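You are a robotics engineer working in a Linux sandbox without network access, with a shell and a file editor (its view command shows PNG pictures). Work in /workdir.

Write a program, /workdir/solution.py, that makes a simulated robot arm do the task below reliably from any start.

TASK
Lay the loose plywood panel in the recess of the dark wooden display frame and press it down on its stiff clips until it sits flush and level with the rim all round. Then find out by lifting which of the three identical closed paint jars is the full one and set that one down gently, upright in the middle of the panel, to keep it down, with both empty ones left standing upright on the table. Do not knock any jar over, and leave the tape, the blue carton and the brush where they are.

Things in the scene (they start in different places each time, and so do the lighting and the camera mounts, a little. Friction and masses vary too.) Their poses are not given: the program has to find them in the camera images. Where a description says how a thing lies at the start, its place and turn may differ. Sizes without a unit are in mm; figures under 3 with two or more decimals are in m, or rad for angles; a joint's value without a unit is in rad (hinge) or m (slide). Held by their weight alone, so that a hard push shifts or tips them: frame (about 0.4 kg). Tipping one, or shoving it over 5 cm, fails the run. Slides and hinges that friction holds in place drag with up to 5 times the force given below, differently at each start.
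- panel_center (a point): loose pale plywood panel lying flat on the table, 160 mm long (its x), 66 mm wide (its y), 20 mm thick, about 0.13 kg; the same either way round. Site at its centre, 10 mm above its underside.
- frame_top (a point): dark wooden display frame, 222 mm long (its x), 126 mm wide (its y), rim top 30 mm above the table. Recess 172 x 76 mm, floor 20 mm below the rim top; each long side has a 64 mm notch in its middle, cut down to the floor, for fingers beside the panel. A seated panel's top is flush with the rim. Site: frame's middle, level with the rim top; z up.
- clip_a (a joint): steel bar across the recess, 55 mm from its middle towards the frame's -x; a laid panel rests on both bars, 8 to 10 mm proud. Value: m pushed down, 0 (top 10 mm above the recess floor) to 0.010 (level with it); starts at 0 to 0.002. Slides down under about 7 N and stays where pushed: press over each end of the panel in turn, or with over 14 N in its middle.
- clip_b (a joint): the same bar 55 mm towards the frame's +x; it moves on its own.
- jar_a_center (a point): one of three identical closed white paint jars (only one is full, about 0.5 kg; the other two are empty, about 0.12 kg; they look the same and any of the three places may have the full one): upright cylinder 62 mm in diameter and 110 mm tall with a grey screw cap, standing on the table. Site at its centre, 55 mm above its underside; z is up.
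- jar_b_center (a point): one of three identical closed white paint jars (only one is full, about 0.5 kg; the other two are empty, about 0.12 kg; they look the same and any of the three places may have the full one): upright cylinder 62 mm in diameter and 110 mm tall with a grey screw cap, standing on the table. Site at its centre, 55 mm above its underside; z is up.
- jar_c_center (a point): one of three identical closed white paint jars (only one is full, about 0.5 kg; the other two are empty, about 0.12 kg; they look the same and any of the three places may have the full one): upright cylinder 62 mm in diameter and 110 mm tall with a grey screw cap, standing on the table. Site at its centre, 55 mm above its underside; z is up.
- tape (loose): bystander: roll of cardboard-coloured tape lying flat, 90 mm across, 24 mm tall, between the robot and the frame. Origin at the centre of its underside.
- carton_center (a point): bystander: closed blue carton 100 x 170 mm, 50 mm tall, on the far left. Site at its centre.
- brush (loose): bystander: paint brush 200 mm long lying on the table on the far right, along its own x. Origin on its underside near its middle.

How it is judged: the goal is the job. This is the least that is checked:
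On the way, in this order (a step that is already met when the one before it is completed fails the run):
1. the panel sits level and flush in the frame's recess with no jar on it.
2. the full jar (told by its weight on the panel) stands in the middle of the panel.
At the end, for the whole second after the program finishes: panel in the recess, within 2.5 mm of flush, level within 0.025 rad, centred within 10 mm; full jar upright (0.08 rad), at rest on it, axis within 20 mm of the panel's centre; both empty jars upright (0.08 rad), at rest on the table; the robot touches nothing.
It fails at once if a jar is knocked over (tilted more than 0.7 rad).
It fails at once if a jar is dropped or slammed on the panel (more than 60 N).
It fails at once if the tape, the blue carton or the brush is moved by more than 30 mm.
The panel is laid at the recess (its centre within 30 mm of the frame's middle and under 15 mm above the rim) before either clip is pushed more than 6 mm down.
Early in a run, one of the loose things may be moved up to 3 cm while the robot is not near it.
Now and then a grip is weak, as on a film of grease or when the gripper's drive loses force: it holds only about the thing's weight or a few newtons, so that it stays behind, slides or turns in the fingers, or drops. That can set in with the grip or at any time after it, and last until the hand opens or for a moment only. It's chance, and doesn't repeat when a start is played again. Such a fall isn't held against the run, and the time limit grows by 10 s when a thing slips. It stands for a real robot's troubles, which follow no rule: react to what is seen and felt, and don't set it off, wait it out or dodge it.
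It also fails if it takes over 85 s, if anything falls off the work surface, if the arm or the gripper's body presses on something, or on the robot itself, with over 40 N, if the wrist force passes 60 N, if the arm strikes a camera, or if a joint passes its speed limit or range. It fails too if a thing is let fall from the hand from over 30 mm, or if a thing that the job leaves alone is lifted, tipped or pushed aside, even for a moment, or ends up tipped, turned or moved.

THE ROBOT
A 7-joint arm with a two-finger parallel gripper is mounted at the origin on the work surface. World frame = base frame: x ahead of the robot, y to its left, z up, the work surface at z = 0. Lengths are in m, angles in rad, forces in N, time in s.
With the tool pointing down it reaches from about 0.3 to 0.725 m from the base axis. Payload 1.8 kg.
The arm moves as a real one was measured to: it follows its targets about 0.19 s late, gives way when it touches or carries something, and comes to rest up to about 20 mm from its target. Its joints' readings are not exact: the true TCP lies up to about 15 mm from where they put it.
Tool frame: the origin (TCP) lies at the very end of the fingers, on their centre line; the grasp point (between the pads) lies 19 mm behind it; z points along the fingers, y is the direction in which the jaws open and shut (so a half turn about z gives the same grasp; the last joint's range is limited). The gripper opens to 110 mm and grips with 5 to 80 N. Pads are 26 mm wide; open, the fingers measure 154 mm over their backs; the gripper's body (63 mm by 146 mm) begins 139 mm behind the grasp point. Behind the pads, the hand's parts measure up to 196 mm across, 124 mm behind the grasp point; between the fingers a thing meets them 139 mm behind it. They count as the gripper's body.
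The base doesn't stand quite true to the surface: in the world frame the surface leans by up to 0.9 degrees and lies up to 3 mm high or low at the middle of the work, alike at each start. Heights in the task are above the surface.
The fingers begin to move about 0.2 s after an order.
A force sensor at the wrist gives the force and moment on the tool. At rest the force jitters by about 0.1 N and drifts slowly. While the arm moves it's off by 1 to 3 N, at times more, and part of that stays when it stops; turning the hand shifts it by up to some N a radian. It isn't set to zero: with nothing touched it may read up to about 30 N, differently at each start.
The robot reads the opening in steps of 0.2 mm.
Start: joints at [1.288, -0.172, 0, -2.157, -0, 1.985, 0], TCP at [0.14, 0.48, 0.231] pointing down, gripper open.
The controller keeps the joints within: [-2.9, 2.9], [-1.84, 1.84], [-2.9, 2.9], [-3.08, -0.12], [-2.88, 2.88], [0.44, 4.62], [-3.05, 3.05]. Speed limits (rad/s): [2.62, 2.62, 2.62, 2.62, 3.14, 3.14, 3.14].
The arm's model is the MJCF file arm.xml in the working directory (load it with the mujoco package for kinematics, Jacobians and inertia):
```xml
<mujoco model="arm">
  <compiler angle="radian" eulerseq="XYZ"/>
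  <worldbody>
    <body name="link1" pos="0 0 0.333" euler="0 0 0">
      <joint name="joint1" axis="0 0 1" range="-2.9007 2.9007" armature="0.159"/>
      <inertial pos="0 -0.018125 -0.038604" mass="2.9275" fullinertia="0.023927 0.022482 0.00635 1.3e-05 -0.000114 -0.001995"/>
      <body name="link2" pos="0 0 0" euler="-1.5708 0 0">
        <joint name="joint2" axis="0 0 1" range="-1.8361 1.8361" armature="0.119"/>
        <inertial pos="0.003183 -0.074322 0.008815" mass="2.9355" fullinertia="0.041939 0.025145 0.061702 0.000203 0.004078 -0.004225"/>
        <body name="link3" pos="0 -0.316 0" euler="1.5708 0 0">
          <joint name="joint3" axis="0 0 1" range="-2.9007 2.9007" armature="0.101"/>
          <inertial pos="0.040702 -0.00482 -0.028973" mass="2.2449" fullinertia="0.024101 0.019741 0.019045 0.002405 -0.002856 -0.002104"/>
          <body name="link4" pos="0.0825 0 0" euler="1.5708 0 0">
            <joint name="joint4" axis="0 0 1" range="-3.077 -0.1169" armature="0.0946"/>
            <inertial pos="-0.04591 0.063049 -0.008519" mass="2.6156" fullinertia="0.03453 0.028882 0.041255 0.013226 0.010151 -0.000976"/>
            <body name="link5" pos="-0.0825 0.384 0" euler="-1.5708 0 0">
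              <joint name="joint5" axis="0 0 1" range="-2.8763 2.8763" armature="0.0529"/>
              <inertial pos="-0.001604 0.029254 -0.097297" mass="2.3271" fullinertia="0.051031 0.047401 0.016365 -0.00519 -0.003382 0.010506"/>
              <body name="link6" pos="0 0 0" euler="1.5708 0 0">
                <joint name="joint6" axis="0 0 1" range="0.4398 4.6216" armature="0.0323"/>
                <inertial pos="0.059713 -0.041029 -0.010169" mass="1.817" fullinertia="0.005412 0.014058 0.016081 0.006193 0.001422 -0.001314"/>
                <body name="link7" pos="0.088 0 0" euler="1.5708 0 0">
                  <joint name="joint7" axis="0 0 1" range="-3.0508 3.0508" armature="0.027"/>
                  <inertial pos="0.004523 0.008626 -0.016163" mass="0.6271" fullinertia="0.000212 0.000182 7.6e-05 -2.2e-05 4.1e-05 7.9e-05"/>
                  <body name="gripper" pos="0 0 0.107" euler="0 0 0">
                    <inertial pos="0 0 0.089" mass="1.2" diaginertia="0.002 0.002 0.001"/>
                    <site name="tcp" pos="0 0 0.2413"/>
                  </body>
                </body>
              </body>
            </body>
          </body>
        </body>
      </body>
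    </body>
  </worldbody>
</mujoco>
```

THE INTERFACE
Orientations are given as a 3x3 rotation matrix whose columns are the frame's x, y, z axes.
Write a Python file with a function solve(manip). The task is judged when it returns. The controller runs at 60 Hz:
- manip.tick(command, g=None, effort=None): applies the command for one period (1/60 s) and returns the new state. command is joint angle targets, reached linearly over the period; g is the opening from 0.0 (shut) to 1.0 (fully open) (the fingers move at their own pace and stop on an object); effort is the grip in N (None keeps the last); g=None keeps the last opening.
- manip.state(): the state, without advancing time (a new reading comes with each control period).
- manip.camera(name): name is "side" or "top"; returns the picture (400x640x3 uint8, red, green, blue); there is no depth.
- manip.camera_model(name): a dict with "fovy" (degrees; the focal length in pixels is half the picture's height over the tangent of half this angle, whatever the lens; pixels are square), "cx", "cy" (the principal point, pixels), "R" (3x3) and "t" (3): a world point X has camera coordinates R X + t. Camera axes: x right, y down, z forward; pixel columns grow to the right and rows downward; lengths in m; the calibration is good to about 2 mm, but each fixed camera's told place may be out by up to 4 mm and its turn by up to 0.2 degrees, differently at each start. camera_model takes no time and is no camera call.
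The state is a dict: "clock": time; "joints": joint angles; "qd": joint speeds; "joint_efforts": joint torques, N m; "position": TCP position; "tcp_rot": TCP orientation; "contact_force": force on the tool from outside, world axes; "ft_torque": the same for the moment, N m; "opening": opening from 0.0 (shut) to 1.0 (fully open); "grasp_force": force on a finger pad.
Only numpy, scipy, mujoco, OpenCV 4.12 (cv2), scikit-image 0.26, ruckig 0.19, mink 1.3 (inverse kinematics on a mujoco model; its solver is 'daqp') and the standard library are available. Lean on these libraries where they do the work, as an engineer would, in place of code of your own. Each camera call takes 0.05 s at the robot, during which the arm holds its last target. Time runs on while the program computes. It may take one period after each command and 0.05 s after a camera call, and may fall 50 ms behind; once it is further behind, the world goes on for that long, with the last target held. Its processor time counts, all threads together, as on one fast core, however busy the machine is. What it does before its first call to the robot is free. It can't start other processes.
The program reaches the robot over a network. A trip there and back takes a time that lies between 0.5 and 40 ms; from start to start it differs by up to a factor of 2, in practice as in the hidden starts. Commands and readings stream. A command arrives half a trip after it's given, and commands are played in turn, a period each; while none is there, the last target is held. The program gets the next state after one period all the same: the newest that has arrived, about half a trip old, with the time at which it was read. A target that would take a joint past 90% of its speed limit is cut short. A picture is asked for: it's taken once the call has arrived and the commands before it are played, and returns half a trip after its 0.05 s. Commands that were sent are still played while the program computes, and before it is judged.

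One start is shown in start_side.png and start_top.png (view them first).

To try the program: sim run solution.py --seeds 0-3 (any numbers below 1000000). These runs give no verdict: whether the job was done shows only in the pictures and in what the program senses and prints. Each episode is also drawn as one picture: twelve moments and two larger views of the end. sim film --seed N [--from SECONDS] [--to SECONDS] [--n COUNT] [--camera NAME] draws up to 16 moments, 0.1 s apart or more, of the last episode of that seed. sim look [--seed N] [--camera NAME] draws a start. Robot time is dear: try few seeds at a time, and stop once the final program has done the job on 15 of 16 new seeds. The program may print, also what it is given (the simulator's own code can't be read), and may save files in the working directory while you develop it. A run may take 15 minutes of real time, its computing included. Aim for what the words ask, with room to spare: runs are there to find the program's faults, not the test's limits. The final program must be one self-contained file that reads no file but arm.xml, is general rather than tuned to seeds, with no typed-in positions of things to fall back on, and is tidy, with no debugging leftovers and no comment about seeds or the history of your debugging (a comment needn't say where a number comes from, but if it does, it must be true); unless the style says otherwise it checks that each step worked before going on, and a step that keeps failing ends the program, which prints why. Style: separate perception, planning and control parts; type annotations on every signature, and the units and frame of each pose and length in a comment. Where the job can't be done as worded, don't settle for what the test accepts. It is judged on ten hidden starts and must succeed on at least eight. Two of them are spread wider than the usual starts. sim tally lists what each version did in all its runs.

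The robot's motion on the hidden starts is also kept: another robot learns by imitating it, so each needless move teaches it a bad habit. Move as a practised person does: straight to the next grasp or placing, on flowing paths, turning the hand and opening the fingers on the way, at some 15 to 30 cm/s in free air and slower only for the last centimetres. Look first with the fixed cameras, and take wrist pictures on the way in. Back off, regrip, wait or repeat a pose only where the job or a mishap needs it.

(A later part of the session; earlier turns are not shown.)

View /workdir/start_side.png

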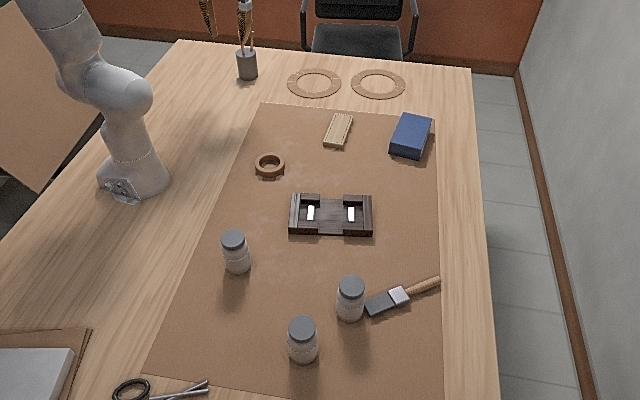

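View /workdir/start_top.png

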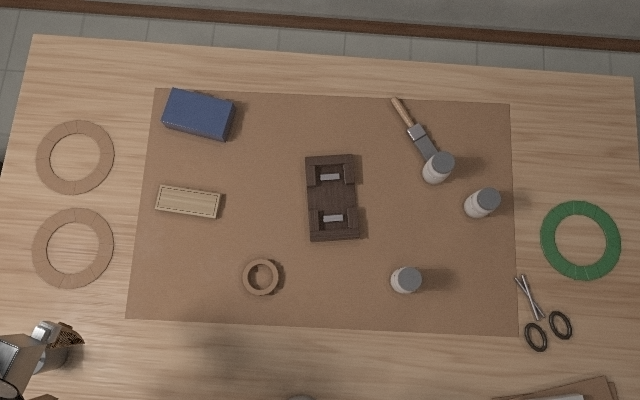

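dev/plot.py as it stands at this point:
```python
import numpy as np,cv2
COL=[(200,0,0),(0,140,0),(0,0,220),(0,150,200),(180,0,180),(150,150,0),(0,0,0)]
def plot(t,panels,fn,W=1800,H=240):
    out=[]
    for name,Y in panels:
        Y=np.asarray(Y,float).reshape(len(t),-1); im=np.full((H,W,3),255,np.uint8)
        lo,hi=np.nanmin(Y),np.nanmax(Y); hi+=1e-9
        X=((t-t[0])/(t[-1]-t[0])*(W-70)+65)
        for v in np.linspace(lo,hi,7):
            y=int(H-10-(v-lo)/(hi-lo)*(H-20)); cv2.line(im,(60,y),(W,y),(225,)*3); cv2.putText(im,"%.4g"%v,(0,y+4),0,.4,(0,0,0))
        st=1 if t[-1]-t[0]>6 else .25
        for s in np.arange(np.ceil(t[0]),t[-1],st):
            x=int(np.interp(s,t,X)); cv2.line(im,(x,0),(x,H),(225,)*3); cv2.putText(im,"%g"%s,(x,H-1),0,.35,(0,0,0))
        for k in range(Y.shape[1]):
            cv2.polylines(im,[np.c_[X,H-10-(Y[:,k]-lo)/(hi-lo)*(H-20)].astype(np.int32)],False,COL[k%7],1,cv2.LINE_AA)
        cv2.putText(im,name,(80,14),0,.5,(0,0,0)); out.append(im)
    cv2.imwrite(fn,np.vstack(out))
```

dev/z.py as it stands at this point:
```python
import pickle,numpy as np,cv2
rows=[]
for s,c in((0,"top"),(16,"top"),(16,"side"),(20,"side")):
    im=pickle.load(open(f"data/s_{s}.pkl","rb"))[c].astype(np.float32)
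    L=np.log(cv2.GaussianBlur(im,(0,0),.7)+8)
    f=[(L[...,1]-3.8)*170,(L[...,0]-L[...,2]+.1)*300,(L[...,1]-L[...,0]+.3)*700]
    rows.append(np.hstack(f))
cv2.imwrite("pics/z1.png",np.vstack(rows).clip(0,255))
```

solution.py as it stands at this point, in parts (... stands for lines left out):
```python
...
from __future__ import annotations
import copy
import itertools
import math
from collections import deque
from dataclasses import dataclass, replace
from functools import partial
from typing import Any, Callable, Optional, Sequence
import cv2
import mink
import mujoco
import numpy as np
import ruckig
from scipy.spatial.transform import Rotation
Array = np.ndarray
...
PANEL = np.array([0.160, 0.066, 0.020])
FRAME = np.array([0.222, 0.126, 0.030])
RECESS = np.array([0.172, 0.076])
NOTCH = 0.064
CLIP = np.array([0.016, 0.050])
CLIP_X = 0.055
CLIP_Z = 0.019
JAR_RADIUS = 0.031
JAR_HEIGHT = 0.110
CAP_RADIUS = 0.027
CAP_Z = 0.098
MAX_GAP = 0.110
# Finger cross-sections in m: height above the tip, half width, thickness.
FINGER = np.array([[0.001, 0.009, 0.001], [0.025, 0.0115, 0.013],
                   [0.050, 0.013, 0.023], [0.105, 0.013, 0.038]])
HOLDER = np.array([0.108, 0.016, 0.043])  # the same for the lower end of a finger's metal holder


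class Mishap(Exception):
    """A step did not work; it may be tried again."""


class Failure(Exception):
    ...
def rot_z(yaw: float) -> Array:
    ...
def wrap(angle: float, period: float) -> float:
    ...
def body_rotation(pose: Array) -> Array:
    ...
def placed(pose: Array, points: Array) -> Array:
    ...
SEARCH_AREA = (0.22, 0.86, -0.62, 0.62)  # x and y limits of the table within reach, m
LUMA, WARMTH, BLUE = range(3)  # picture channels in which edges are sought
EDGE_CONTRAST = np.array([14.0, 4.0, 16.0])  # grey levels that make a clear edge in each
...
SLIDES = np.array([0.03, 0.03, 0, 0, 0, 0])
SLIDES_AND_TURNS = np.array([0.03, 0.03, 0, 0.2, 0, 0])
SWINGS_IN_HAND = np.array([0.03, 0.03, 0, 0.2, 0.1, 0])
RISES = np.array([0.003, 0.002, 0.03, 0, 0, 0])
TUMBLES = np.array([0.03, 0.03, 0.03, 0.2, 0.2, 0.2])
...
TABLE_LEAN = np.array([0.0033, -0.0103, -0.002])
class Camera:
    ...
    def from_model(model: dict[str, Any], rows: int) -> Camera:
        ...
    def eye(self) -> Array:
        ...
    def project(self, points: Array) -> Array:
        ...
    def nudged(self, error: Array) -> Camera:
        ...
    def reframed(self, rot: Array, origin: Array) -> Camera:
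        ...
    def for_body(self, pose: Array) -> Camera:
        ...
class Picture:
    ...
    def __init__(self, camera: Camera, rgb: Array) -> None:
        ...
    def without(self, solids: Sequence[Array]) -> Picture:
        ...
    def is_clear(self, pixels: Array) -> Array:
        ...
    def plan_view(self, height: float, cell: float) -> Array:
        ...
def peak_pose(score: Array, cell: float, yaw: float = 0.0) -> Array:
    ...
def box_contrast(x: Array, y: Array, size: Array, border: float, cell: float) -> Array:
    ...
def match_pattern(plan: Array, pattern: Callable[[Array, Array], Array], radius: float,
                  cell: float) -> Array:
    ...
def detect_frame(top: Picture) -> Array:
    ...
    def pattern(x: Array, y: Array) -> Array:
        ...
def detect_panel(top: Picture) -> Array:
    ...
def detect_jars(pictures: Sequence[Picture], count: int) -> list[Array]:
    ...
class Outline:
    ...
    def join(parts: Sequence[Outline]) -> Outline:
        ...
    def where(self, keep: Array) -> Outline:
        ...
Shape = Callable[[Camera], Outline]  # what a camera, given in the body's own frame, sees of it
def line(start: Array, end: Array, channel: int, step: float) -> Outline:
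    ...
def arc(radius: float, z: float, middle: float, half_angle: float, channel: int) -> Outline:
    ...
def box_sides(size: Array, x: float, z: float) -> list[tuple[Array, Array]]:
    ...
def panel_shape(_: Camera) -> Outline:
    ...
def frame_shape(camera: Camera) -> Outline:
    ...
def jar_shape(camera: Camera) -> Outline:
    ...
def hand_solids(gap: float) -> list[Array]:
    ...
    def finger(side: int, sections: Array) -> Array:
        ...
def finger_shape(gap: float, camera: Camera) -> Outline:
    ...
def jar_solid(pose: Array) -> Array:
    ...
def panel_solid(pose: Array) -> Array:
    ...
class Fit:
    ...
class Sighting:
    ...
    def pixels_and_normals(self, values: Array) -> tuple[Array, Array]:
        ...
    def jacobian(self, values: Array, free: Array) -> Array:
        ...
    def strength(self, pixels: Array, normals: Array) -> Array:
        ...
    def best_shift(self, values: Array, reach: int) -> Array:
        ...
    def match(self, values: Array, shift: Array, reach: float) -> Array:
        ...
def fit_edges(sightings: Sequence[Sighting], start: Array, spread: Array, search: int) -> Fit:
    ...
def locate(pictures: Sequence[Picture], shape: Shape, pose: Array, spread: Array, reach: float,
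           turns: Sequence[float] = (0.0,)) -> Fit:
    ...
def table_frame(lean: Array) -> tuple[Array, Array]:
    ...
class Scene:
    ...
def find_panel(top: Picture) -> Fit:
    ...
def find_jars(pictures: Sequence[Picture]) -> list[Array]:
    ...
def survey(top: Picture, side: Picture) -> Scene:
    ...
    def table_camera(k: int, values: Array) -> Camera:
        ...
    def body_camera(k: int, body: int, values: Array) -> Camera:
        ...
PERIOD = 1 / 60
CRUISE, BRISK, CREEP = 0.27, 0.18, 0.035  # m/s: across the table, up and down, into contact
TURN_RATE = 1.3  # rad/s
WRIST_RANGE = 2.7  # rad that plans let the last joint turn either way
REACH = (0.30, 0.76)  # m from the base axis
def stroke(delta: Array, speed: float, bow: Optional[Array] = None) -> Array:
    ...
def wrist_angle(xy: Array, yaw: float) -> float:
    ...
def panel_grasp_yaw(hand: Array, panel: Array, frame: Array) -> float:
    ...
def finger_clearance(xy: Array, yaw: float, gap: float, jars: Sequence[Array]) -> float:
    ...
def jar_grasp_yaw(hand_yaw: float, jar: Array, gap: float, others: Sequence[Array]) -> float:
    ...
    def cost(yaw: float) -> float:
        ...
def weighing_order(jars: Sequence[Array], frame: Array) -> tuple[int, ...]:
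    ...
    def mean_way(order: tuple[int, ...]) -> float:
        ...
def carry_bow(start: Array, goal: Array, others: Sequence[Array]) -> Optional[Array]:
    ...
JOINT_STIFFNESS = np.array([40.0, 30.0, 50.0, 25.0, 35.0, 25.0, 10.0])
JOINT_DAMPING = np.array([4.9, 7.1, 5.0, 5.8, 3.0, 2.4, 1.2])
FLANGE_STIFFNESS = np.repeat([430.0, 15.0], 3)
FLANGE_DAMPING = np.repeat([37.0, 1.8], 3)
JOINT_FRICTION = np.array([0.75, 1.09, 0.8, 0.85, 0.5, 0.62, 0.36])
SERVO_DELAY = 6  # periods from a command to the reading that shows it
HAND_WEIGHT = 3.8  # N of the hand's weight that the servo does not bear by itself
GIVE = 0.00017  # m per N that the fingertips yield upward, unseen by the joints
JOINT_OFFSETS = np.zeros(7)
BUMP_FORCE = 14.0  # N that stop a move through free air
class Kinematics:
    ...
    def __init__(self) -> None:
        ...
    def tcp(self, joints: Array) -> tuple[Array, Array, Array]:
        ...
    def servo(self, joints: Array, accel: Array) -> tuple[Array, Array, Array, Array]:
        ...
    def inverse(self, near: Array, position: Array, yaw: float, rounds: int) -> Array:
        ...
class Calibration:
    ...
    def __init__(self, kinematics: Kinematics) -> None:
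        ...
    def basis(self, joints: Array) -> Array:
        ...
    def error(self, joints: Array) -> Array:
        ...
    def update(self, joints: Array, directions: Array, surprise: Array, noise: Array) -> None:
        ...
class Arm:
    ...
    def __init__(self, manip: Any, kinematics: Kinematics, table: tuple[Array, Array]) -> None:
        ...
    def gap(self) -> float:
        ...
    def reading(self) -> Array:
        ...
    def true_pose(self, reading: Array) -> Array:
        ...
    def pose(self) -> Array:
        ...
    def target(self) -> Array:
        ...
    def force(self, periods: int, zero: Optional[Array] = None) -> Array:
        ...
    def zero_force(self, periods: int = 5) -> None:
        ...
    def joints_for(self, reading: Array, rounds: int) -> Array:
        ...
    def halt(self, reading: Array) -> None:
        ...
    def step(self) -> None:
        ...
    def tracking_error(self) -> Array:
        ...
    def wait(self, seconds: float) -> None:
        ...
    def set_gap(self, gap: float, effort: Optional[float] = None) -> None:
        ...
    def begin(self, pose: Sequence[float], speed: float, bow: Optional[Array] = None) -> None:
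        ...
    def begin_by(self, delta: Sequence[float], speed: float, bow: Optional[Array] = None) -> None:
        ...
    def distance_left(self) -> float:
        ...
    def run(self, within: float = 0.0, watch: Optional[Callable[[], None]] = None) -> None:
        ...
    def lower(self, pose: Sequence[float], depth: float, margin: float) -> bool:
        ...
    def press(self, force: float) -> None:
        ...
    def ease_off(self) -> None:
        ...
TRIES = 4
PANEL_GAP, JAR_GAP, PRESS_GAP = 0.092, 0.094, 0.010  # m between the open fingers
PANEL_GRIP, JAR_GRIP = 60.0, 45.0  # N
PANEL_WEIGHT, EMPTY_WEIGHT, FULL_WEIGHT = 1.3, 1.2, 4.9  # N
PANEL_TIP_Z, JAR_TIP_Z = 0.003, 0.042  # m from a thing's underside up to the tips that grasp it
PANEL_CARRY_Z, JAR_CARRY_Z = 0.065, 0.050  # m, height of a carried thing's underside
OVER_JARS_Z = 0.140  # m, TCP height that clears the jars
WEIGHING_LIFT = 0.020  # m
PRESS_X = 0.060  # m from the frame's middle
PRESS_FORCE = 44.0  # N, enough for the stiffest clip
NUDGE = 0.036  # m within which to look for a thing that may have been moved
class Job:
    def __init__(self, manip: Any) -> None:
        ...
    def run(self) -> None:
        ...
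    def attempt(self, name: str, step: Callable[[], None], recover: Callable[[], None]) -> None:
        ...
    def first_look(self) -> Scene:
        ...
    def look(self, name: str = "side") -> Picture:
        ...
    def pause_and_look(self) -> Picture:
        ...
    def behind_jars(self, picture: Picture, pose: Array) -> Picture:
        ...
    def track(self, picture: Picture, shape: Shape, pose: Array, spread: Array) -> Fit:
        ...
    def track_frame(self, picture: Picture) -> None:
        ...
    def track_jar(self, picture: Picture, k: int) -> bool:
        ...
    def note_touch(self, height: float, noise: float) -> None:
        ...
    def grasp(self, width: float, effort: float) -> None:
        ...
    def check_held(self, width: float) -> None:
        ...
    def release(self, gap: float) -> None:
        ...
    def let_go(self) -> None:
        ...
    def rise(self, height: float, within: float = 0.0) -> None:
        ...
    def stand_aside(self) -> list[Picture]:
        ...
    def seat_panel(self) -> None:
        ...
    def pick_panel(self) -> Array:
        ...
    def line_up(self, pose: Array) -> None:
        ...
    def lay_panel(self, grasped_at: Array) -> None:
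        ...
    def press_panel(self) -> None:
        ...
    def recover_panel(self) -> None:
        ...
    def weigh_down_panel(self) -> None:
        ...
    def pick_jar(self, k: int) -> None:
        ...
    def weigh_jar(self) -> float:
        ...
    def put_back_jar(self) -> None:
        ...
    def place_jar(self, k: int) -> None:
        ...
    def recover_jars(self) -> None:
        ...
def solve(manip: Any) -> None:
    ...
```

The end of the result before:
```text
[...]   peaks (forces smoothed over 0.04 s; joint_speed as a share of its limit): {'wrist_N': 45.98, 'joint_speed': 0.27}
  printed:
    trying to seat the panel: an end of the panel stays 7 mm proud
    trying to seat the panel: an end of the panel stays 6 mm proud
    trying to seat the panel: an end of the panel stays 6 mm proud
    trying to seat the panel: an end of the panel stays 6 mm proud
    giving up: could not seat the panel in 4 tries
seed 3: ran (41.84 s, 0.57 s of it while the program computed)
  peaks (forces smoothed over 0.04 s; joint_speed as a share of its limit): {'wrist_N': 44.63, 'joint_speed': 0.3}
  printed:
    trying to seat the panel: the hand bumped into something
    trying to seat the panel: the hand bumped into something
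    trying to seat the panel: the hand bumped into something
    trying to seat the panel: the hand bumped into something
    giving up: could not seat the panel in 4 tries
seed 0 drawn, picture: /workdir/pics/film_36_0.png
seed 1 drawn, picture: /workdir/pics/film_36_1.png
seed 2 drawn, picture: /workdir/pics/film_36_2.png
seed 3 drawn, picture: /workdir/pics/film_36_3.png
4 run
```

```bash
cd /workdir; cat > dev/show.py <<'E'
import sys,pickle; sys.path[:0]=[".","dev"]
import numpy as np
from plot import plot
np.set_printoptions(precision=1,suppress=True,linewidth=200)
d=pickle.load(open(f"data/r_{sys.argv[1]}.pkl","rb")); t0,t1=(map(float,sys.argv[2:4]) if len(sys.argv)>3 else (0,99))
L=[l for l in d["log"] if t0<l["clock"]<t1]; g=lambda k:np.array([s[k] for s in L]); n=6; e=g("reading")[n:]-g("wanted")[:-n]
t=g("clock"); sp=np.linalg.norm(np.gradient(g("reading")[:,:3],t,axis=0),axis=1)
plot(t[n:],[("err",(e[:,:3]*1e3).clip(-12,12)),("z",g("pose")[n:,2].clip(0,.1)*1e3),("F",np.c_[g("contact_force")-d["log"][0]["contact_force"],g("push")][n:]),("Fz",(g("contact_force")-d["log"][0]["contact_force"])[n:,2].clip(-8,8)),("speed",sp[n:]),("open",np.c_[g("opening")*110,g("grasp_force")][n:])],"pics/plot.png")
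ev=[(e["t"],e["name"],*[f"{k}={np.array(e[k])*(1 if k=='F' else 1e3)}" for k in("aim","pose","F") if k in e],e.get("touched","")) for e in d["ev"]]
ev+=[(d["pics"][f["pic"]]["t"],f["shape"],f["start"]*1e3,(f["value"]-f["start"])*1e3,"%.2f"%f["support"]) for f in d["fits"] if f["pic"]>=0]
for e in sorted(ev,key=lambda e:e[0]):
    if t0<e[0]<t1: print("%.2f"%e[0],*e[1:])
E
python dev/show.py 0 0 22; python dev/show.py 3 0 20;  python dev/show.py 2 0 20
```

View /workdir/pics/plot.png

View /workdir/pics/film_36_2.png

```text
2.79 finger [  476.3   422.6    54.6 -1122.3     0.      0. ] [ -4.1 -14.4   0.    0.    0.    0. ] 0.82
2.79 panel_shape [  476.6   423.4     0.  -1121.5     0.      0. ] [ 0.  -0.3  0.  -1.5  0.   0. ] 0.84
2.79 frame_shape [ 667.1  -42.3    0.  -340.5    0.     0. ] [ 0.1  0.3  0.  -1.5  0.   0. ] 0.99
3.95 lower aim=[  476.6   423.1     0.  -1122.9] pose=[  476.8   423.9     3.3 -1122.5] F=[-1.5 -0.8  5.5] True
7.22 finger [ 667.1  -42.1   46.2 -342.6    0.     0. ] [1.9 1.5 0.  0.  0.  0. ] 0.75
7.22 panel_shape [ 668.8  -40.8   44.2 -342.6    0.     0. ] [ 7.6  1.8  0.  35.3 64.6  0. ] 0.89
7.22 frame_shape [ 667.2  -42.     0.  -342.     0.     0. ] [ 9.8 13.7  0.  -2.3  0.   0. ] 1.00
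7.97 lower aim=[ 669.4  -30.1   21.1 -379.5] pose=[ 669.4  -29.6   32.  -379.7] F=[-1.  -1.6  5.2] True
8.40 finger [ 669.8  -30.1   39.6 -380.2    0.     0. ] [-0.1  0.   0.   0.   0.   0. ] 0.75
8.40 panel_shape [ 669.8  -30.    37.3 -380.2    0.     0. ] [ 7.5  1.1  0.  42.8 73.8  0. ] 0.86
8.40 frame_shape [ 677.   -28.3    0.  -344.2    0.     0. ] [ 0.2  0.9  0.  -7.3  0.   0. ] 0.99
9.10 lower aim=[ 669.7  -28.5   21.1 -394.4] pose=[ 669.6  -29.9   31.1 -394.8] F=[-1.3 -2.3  4.9] True
9.53 finger [ 671.3  -29.8   40.9 -394.7    0.     0. ] [-0.4 -0.2  0.   0.   0.   0. ] 0.70
9.53 panel_shape [ 671.2  -29.8   38.8 -394.7    0.     0. ] [ 7.3  0.4  0.  44.5 75.2  0. ] 0.91
9.53 frame_shape [ 677.2  -27.4    0.  -351.5    0.     0. ] [ 0.3  0.7  0.  -6.8  0.   0. ] 0.94
10.02 lower aim=[ 670.2  -27.1   21.1 -402.9] pose=[ 670.7  -27.6   32.5 -402.6] F=[-2.1 -1.2  6.7] True
11.15 lower aim=[ 669.9  -27.5   38.1 -402.6] pose=[ 670.3  -27.5   32.6 -402.6] F=[-1.9 -0.9  6.8] True
12.17 finger [ 670.6  -27.4   76.  -402.6    0.     0. ] [0.4 0.5 0.  0.  0.  0. ] 0.78
15.97 panel_shape [ 680.   -24.     0.  -418.9    0.     0. ] [-1.8  0.4  0.   3.2  0.   0. ] 0.92
15.97 panel_shape [ 678.2  -23.6    0.  -415.7    0.     0. ] [ -4.9  -0.3  15.4  11.4  31.6 -10.8] 0.93
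15.97 frame_shape [ 677.5  -26.7    0.  -358.4    0.     0. ] [-0.1 -0.2  0.   1.4  0.   0. ] 0.98
20.76 lower aim=[ 733.6  -47.9   39.  -357. ] pose=[ 733.6  -48.8   39.8 -358.5] F=[-1.4  0.3  6.3] True
21.91 press pose=[ 732.7  -48.8   36.2 -358.5] F=[ 1.2 -0.9 43.7] 
2.83 finger [ 565.6  273.9   54.8 1330.     0.     0. ] [-7.2 -9.9  0.   0.   0.   0. ] 0.84
2.83 panel_shape [ 565.5  274.4    0.  1330.6    0.     0. ] [ 0.3 -1.1  0.   9.   0.   0. ] 0.90
2.83 frame_shape [507.1  33.    0.   56.2   0.    0. ] [-0.2  0.5  0.  -0.9  0.   0. ] 0.85
3.97 lower aim=[ 565.9  273.3    0.  1339.6] pose=[ 565.9  274.     4.9 1338.8] F=[-0.7  0.   4.4] True
6.32 finger [506.4  34.8  46.   59.1   0.    0. ] [-1.4 18.2  0.   0.   0.   0. ] 0.71
6.32 panel_shape [506.4  34.8  43.7  59.1   0.    0. ] [-7.4  4.3  0.  -7.2 15.9  0. ] 0.98
6.32 frame_shape [507.   33.5   0.   55.4   0.    0. ] [-0.1  0.1  0.  -0.   0.   0. ] 0.91
7.28 lower aim=[514.3  29.4  21.4  62.5] pose=[514.8  29.7  23.3  62.8] F=[-2.2 -0.3  6.1] True
8.94 lower aim=[566.7  37.   39.   55.3] pose=[567.   36.6  38.5  55.7] F=[-0.7 -0.   5.5] True
10.06 press pose=[563.9  36.4  34.9  55.7] F=[ 1.6  0.1 43.5] 
11.16 finger [565.3  37.   75.   55.7   0.    0. ] [-0.7 20.6  0.   0.   0.   0. ] 0.80
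14.52 panel_shape [512.   36.    0.  104.7   0.    0. ] [ -2.2  -1.9   0.  -46.2   0.    0. ] 1.00
14.52 panel_shape [509.8  34.1   0.   58.5   0.    0. ] [-3.9 -0.8 16.   2.1 76.3  1. ] 1.00
14.52 frame_shape [506.8  33.7   0.   55.3   0.    0. ] [-0.2 -0.6  0.   0.1  0.   0. ] 0.88
18.96 lower aim=[566.6  36.4  39.   55.5] pose=[566.5  36.   30.1  54.4] F=[-0.8  0.3  5.1] True
2.73 finger [509.  247.4  54.5 266.6   0.    0. ] [-5.5 11.9  0.   0.   0.   0. ] 0.77
2.73 panel_shape [508.7 248.3   0.  268.4   0.    0. ] [ 0.2 -0.4  0.   0.8  0.   0. ] 0.88
2.73 frame_shape [ 598.3   88.2    0.  -283.5    0.     0. ] [ 0.1  0.4  0.  -0.4  0.   0. ] 0.92
3.67 lower aim=[508.9 247.9   0.  269.2] pose=[508.5 247.7  12.2 267.4] F=[-0.6 -0.6  4.3] True
5.78 finger [ 599.1   88.2   46.6 -283.5    0.     0. ] [  0.4 -14.    0.    0.    0.    0. ] 0.79
5.78 panel_shape [ 598.9   80.8   43.9 -283.5    0.     0. ] [ 1.6 -0.5  0.  -7.4 -6.   0. ] 0.96
5.78 frame_shape [ 598.4   88.6    0.  -283.9    0.     0. ] [-0.3  0.5  0.   1.5  0.   0. ] 0.87
6.78 lower aim=[ 596.5   89.6   21.6 -275. ] pose=[ 596.8   89.7   23.5 -274.4] F=[-1.6 -0.1  9. ] True
8.48 lower aim=[ 655.8   72.4   39.  -282.4] pose=[ 656.5   72.    40.2 -283.2] F=[ 0.1 -0.2  5.4] True
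9.60 press pose=[ 655.1   71.6   36.5 -283.5] F=[ 1.7 -0.5 43.4] 
10.67 finger [ 655.5   71.7   75.3 -283.6    0.     0. ] [ 0.7 -6.8  0.   0.   0.   0. ] 0.78
14.20 panel_shape [ 604.    88.     0.  -314.2    0.     0. ] [-1.   2.1  0.  28.5  0.   0. ] 1.00
14.20 panel_shape [ 603.    90.1    0.  -285.7    0.     0. ] [-4.9 -0.9 15.6  8.1 66.   5.9] 1.00
14.20 frame_shape [ 598.1   89.1    0.  -282.4    0.     0. ] [-0.1 -0.3  0.   1.4  0.   0. ] 0.87
18.67 lower aim=[ 655.7   72.2   39.  -281. ] pose=[ 655.8   71.5   33.1 -282.4] F=[-1.6 -0.4  7.8] True
19.73 press pose=[ 654.4   71.3   36.5 -282.4] F=[ 0.3 -0.1 43.8]
```

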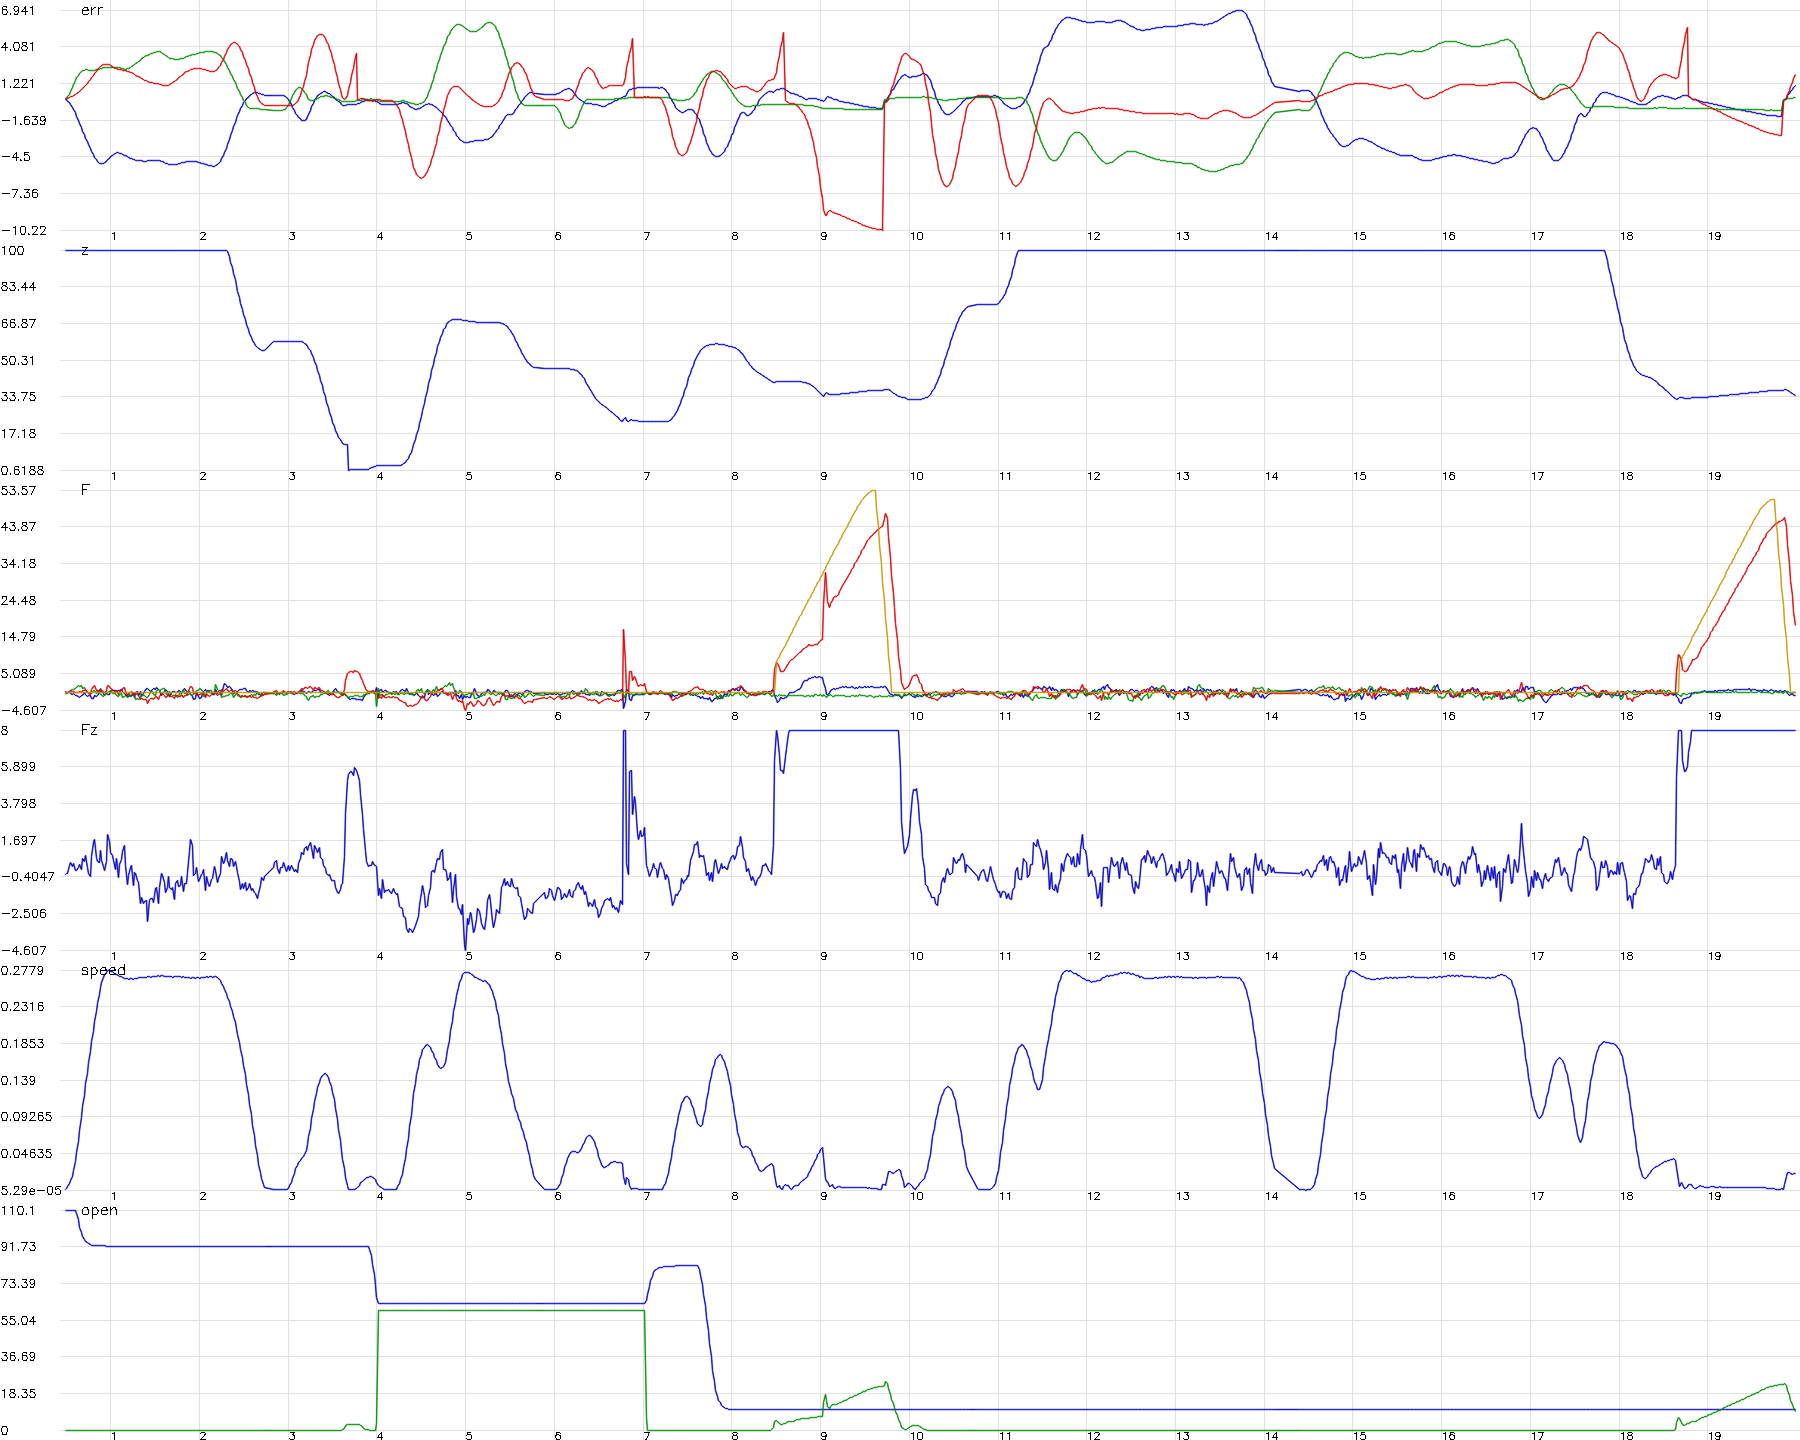

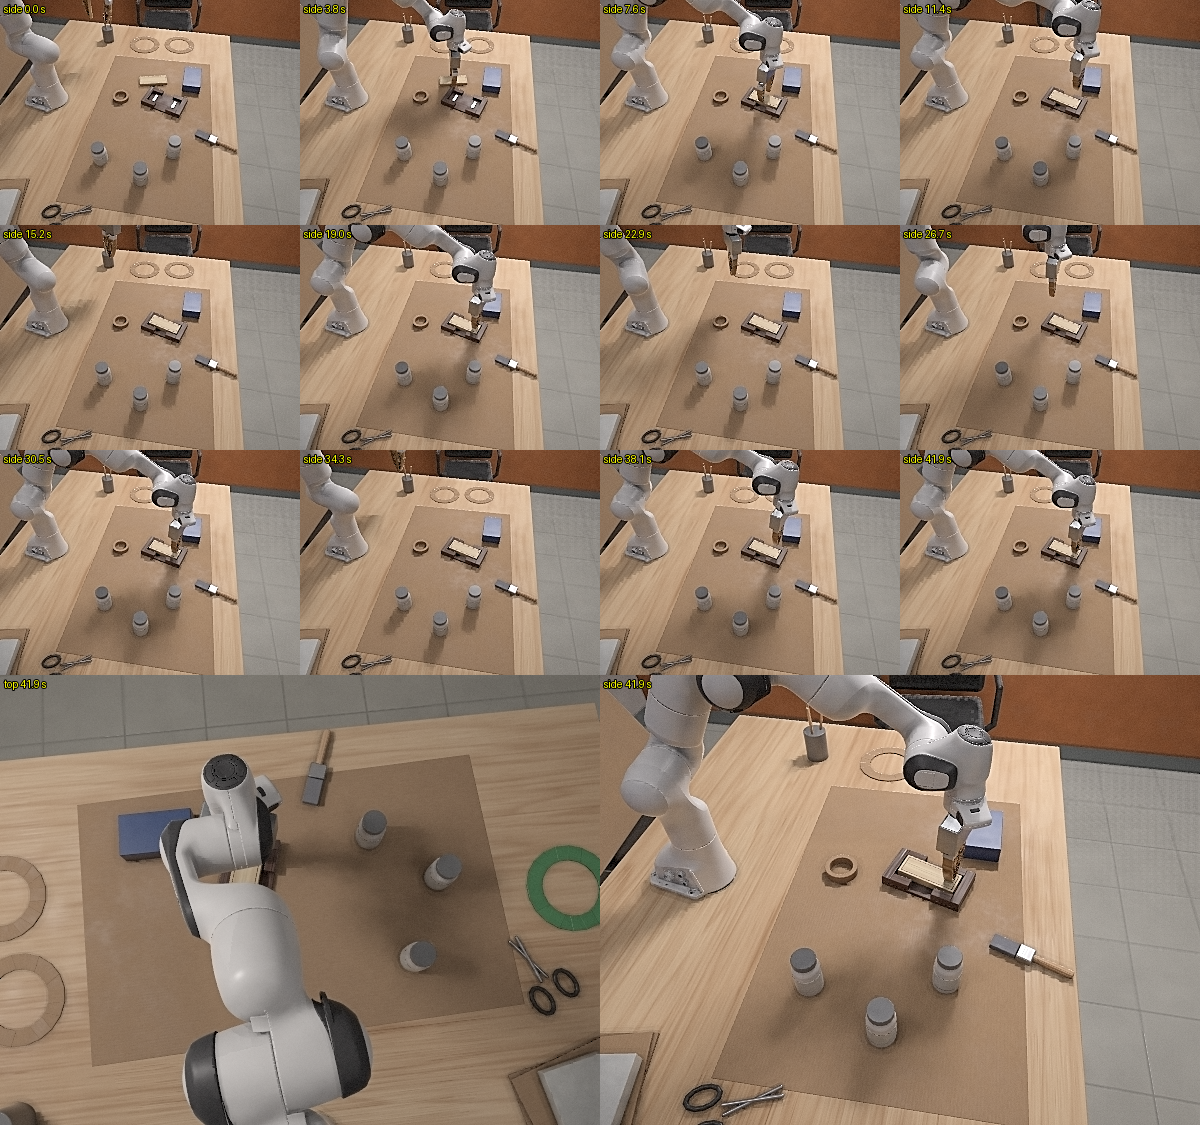

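```bash
cd /workdir; cat > dev/ov.py <<'E'
import sys,pickle; sys.path[:0]=[".","dev"]
from solution import *
np.set_printoptions(precision=1,suppress=True,linewidth=200)
tiles=[]
for arg in sys.argv[1:]:
    s,idx=arg.split(":"); d=pickle.load(open(f"data/r_{s}.pkl","rb"))
    for i in map(int,idx.split(",")):
        if i>=len(d["pics"]): continue
        p=d["pics"][i]; cam=Camera(**d["cams"][p["name"]]); k=6; c=cam.project(p["pose"][:3]).astype(int); o=c-[53,58]
        im=cv2.resize(cv2.getRectSubPix(p["rgb"],(107,107),(float(o[0]+53),float(o[1]+53))),None,fx=k,fy=k,interpolation=cv2.INTER_CUBIC)
        for f in d["fits"]:
            if f["pic"]!=i: continue
            sh=partial(finger_shape,p["state"]["opening"]*.11) if f["shape"]=="finger" else globals()[f["shape"]]
            b=cam.for_body(f["value"]); sg=Sighting(None,sh(b),cam.for_body); uv,n=sg.pixels_and_normals(f["value"])
            for u,m in zip(uv,n):
                a=((u-o+.5)*k-.5); cv2.circle(im,a.round().astype(int),1,(0,255,255),-1); cv2.line(im,a.round().astype(int),(a+4*m).round().astype(int),(255,0,0))
        cv2.putText(im,f"{s}:{i} t={p['t']:.1f}",(5,15),0,.5,(255,255,255)); tiles.append(im)
while len(tiles)%3: tiles.append(0*tiles[0])
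cv2.imwrite("pics/z1.png",np.vstack([np.hstack(tiles[r:r+3]) for r in range(0,len(tiles),3)])[...,::-1])
E
python dev/ov.py 0:0,1,2 2:0,1,2 3:0,1,2
```

View /workdir/pics/z1.png

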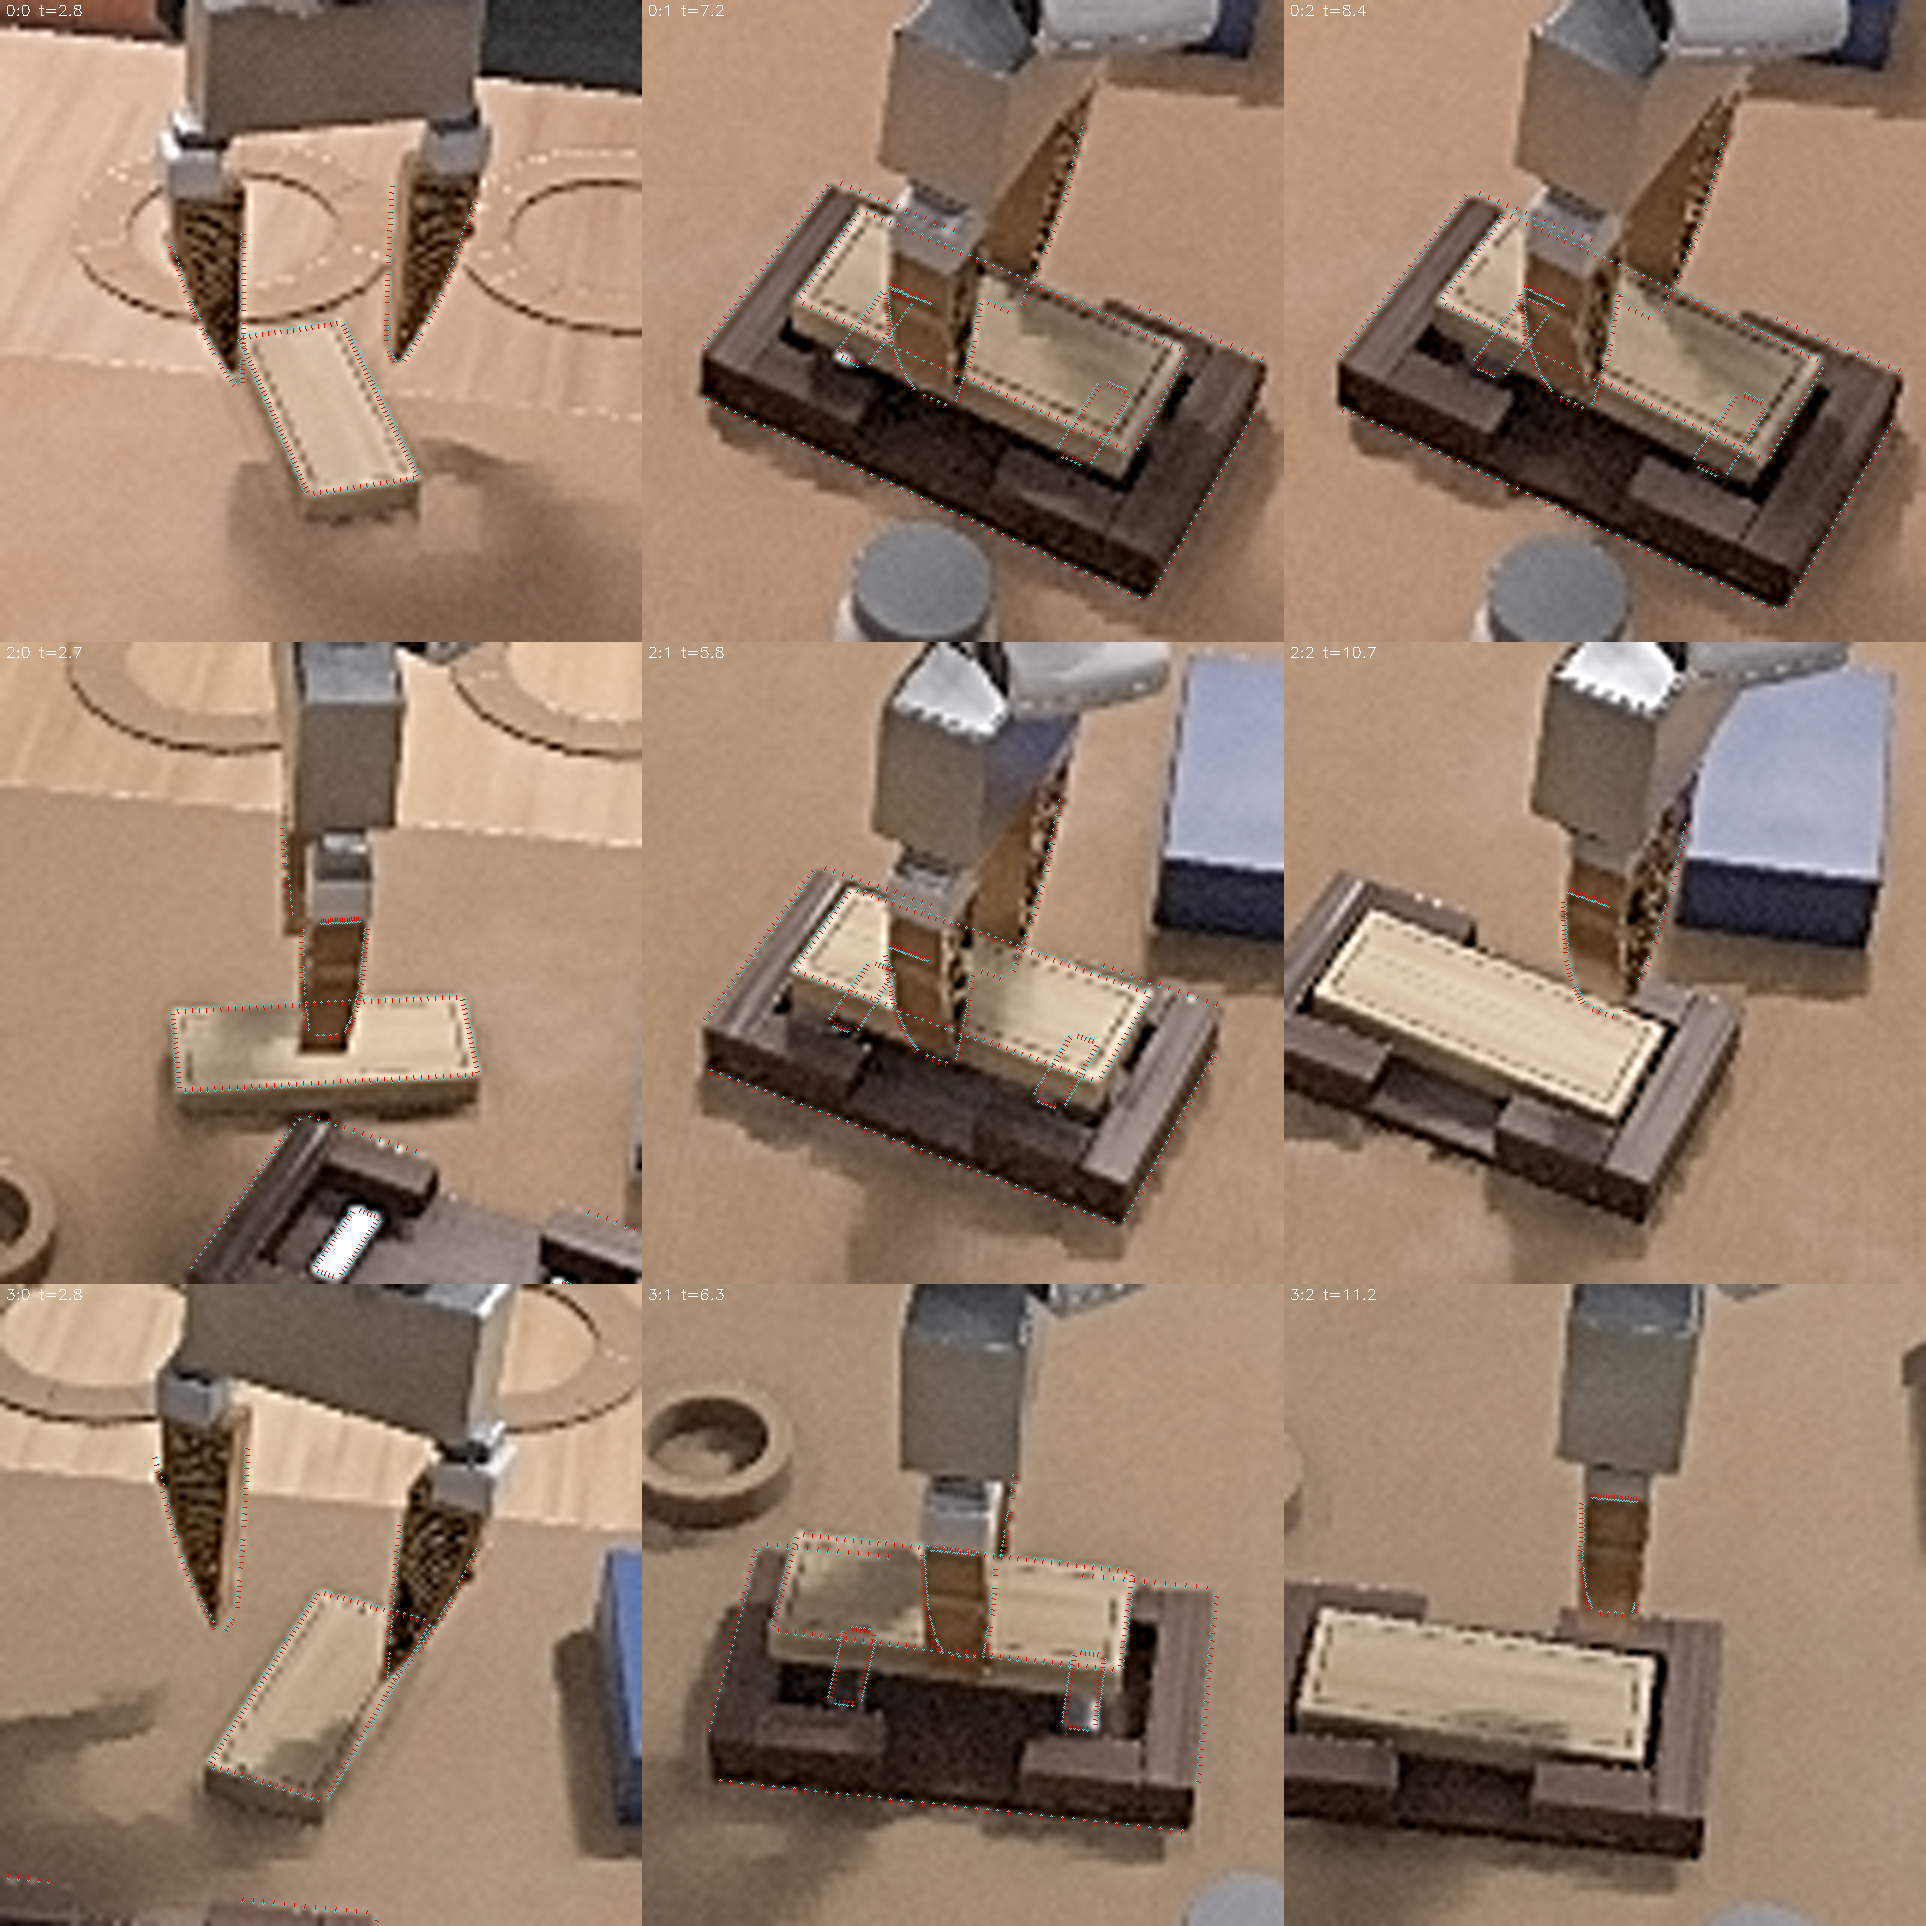

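```bash
cd /workdir; mkdir -p data/old; sed -i 's/^HOLDER = np.array(\[0.108, 0.016, 0.043\])/HOLDER = np.array([0.118, 0.016, 0.040])/' solution.py
cat > dev/cal.py <<'E'
import sys,pickle,glob; sys.path[:0]=[".","dev"]
import solution as S
from solution import *
np.set_printoptions(precision=1,suppress=True,linewidth=200)
kin=Kinematics()
def grav(q): kin.tcp(q); return kin.data.qfrc_bias.copy()
def reading(q,table):
    p,R,_=kin.tcp(q); return np.r_[(p-table[1])@table[0],math.atan2(R[1,0],R[0,0])]
runs=[]
for f in sorted(glob.glob("data/r_*.pkl")+glob.glob("data/old/*.pkl")):
    d=pickle.load(open(f,"rb")); cam=Camera(**d["cams"]["side"]); T=[]
    ev=d["ev"]
    for e in ev:
        if e["name"]=="lower" and e["touched"] and abs(e["aim"][2])<1e-6: T.append((e["q"],0,e["F"][2]))
    pr=[e for e in ev if e["name"]=="press"]
    if len(pr)>1 and math.dist(pr[0]["pose"][:2],pr[1]["pose"][:2])>.08: T+=[(e["q"],.0302,e["F"][2]) for e in pr[1:3]]
    runs.append((f,d["table"],cam,[(p["rgb"],p["state"]) for p in d["pics"] if p["name"]=="side" and abs(p["state"]["qd"]).max()<.03 and p["pose"][0]>.25],T))
for f in sorted(glob.glob("data/p2_*.pkl")):
    d=pickle.load(open(f,"rb")); L=d["log"]; l=min(L[:400],key=lambda l:l["pose"][2])
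    runs.append((f,table_frame(d["x"][:3]),Camera(**d["cams"][1]),[(p["side"],p["state"]) for p in d["shots"] if p["name"] not in("start","pressed","laid")],[(l["joints"],0,6)]))
GIVE_=float(sys.argv[1]) if len(sys.argv)>1 else S.GIVE
def basis(q):
    p,_,J=kin.tcp(q); return np.c_[J,-J@(grav(q)*[1,1,1,1,2,2,2])*1e-3,np.outer([0,0,1],[1,p[0]-.5,p[1]])]
th=np.zeros(11); th[7]=.2; B=np.zeros((len(runs),3)); sg=np.r_[[.005]*7,.3,.003,.003,.003]
for it in range(3):
    A=[];y=[];w=[];lab=[]
    for r,(f,table,cam,pics,T) in enumerate(runs):
        sel=np.zeros((3,3*len(runs))); sel[:,3*r:3*r+3]=np.eye(3)
        for q,z,F in T:
            A.append(np.r_[basis(q)[2],sel[2]]); y.append(z-reading(q,table)[2]-GIVE_*F); w.append(1/.0007); lab.append((r,"z" if z==0 else "P"))
        for rgb,st in pics:
            q=st["joints"]; rd=reading(q,table); e=basis(q)@th+B[r]; hand=np.r_[rd[:3]+e,rd[3],0,0]
            fit=locate([Picture(cam,rgb)],partial(finger_shape,st["opening"]*.11),hand,SLIDES,.012 if it==0 else .007)
            if fit.support<.55: continue
            ray=hand[:3]-cam.eye; a=np.cross(ray,[0,0,1]); b=np.cross(ray,a)
            facing=abs(np.sin(math.atan2(ray[1],ray[0])-rd[3]))>.52
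            for v,s,n in((a,.001,"u"),(b,.002,"v" if facing else "w")):
                v=v/np.linalg.norm(v); A.append(v@np.c_[basis(q),sel]); y.append(v@(fit.value[:3]-rd[:3])); w.append(1/s); lab.append((r,n))
    A=np.array(A);y=np.array(y);w0=np.array(w); w=w0; pri=np.diag(np.r_[sg,[.002]*(3*len(runs))]**-2.)
    for _ in range(6):
        x=np.linalg.solve(A.T*w**2@A+pri,A.T@(w**2*y)); res=y-A@x; w=w0/np.sqrt(1+(res*w0/2)**2)
    th=x[:11]; B=x[11:].reshape(-1,3)
print("theta*1e3",np.array2string(th*1e3,precision=2)); print("B std",B.std(0)*1e3)
for r,run in enumerate(runs):
    print(run[0][5:],B[r]*1e3,*[n+str(1e3*res[[l==(r,n) for l in lab]]) for n in "zPuvw"])
for n in "zPuvw":
    m=[l[1]==n for l in lab]; print(n,sum(m),"%.2f %.2f"%(1e3*res[m].mean(),1e3*res[m].std()))
E
python dev/cal.py 0.00007
python - <<'E'
import pickle,numpy as np
for s in range(4):
    d=pickle.load(open(f"/workdir/data/r_{s}.pkl","rb"))
    for e in d["ev"]:
        if e["name"]=="press":
            L=[l for l in d["log"] if e["t"]-.4<l["clock"]<=e["t"]]; print(s,np.polyfit([l["F"][2] for l in L],[l["reading"][2]*1e3 for l in L],1)[0].round(3),end=" ")
E
```

```text
theta*1e3 [  6.92   2.78   3.6   -3.01   6.13   0.67   0.   117.95  -1.11   1.48  -0.21]
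B std [1.7 1.4 1.1]
r_0.pkl [ 1.1  0.5 -0.2] z[0.1] P[] u[ 1.1 -0.1 -0.1 -0.3 -0.3 -0.   0.1] v[-0.3 -0.3 -0.1 -0.3 -0.4 -0.1] w[3.6]
r_1.pkl [-1.2  1.3  0.8] z[-0.1] P[] u[-0.2 -0.2 -0.1  0.2  0.1] v[-2.3  0.1 -0.1 -0.5 -0.3] w[]
r_2.pkl [2.5 2.4 0.1] z[-0.3] P[] u[-0.3  0.4  0.   0.1  0.4] v[ 0.6 -0.4 -1.4 -1.5 -1.2] w[]
r_3.pkl [-1.   0.5 -0.9] z[-0.2] P[] u[ 0.4 -0.5 -0.  -0.2  0. ] v[-0.3 -0.7 -1.  -1. ] w[3.1]
p2_0.pkl [ 2.  -1.5  0. ] z[0.4] P[] u[ 0.8  0.8  0.8 -1.  -0.7 -0.7  0.1] v[-1.8 -2.3  4.9  0.2] w[2.1 1.6 2.4]
p2_1.pkl [-1.3  1.6  1.1] z[-0.1] P[] u[-0.1 -0.3 -0.  -0.4 -0.1 -0.8  1.1  0.4] v[-2.1 -2.  -2.3  0.4 -0.   0.7  1.2  1.8] w[]
p2_2.pkl [3.2 1.2 1.1] z[0.1] P[] u[-0.6 -0.6 -0.3  0.1  0.4 -0.   1.5  0.8] v[-0.3  0.2  0.  -1.  -1.6  0.7  3.1] w[0.3]
p2_3.pkl [ 0.1 -1.7 -2.4] z[0.] P[] u[ 0.4  0.8  0.4 -1.6 -0.4  0.2 -2.2  1.1] v[-1.6 -1.8 -0.9  0. ] w[2.5 2.3 2.  4.5]
z 8 -0.01 0.19
P 0 nan nan
u 53 0.01 0.65
v 43 -0.37 1.36
w 10 2.43 1.07
0 -0.077 0 -0.074 0 -0.076 1 -0.064 1 -0.063 1 -0.062 1 -0.063 2 -0.069 2 -0.068 2 -0.069 2 -0.068 3 -0.064 3 -0.063 3 -0.062 3 -0.063 
/workdir/dev/cal.py:47: RuntimeWarning: Mean of empty slice.
  m=[l[1]==n for l in lab]; print(n,sum(m),"%.2f %.2f"%(1e3*res[m].mean(),1e3*res[m].std()))
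numpy/_core/_methods.py:144: RuntimeWarning: invalid value encountered in scalar divide
  ret = ret.dtype.type(ret / rcount)
numpy/_core/_methods.py:222: RuntimeWarning: Degrees of freedom <= 0 for slice
  ret = _var(a, axis=axis, dtype=dtype, out=out, ddof=ddof,
numpy/_core/_methods.py:180: RuntimeWarning: invalid value encountered in divide
  arrmean = um.true_divide(arrmean, div, out=arrmean,
numpy/_core/_methods.py:214: RuntimeWarning: invalid value encountered in scalar divide
  ret = ret.dtype.type(ret / rcount)
```

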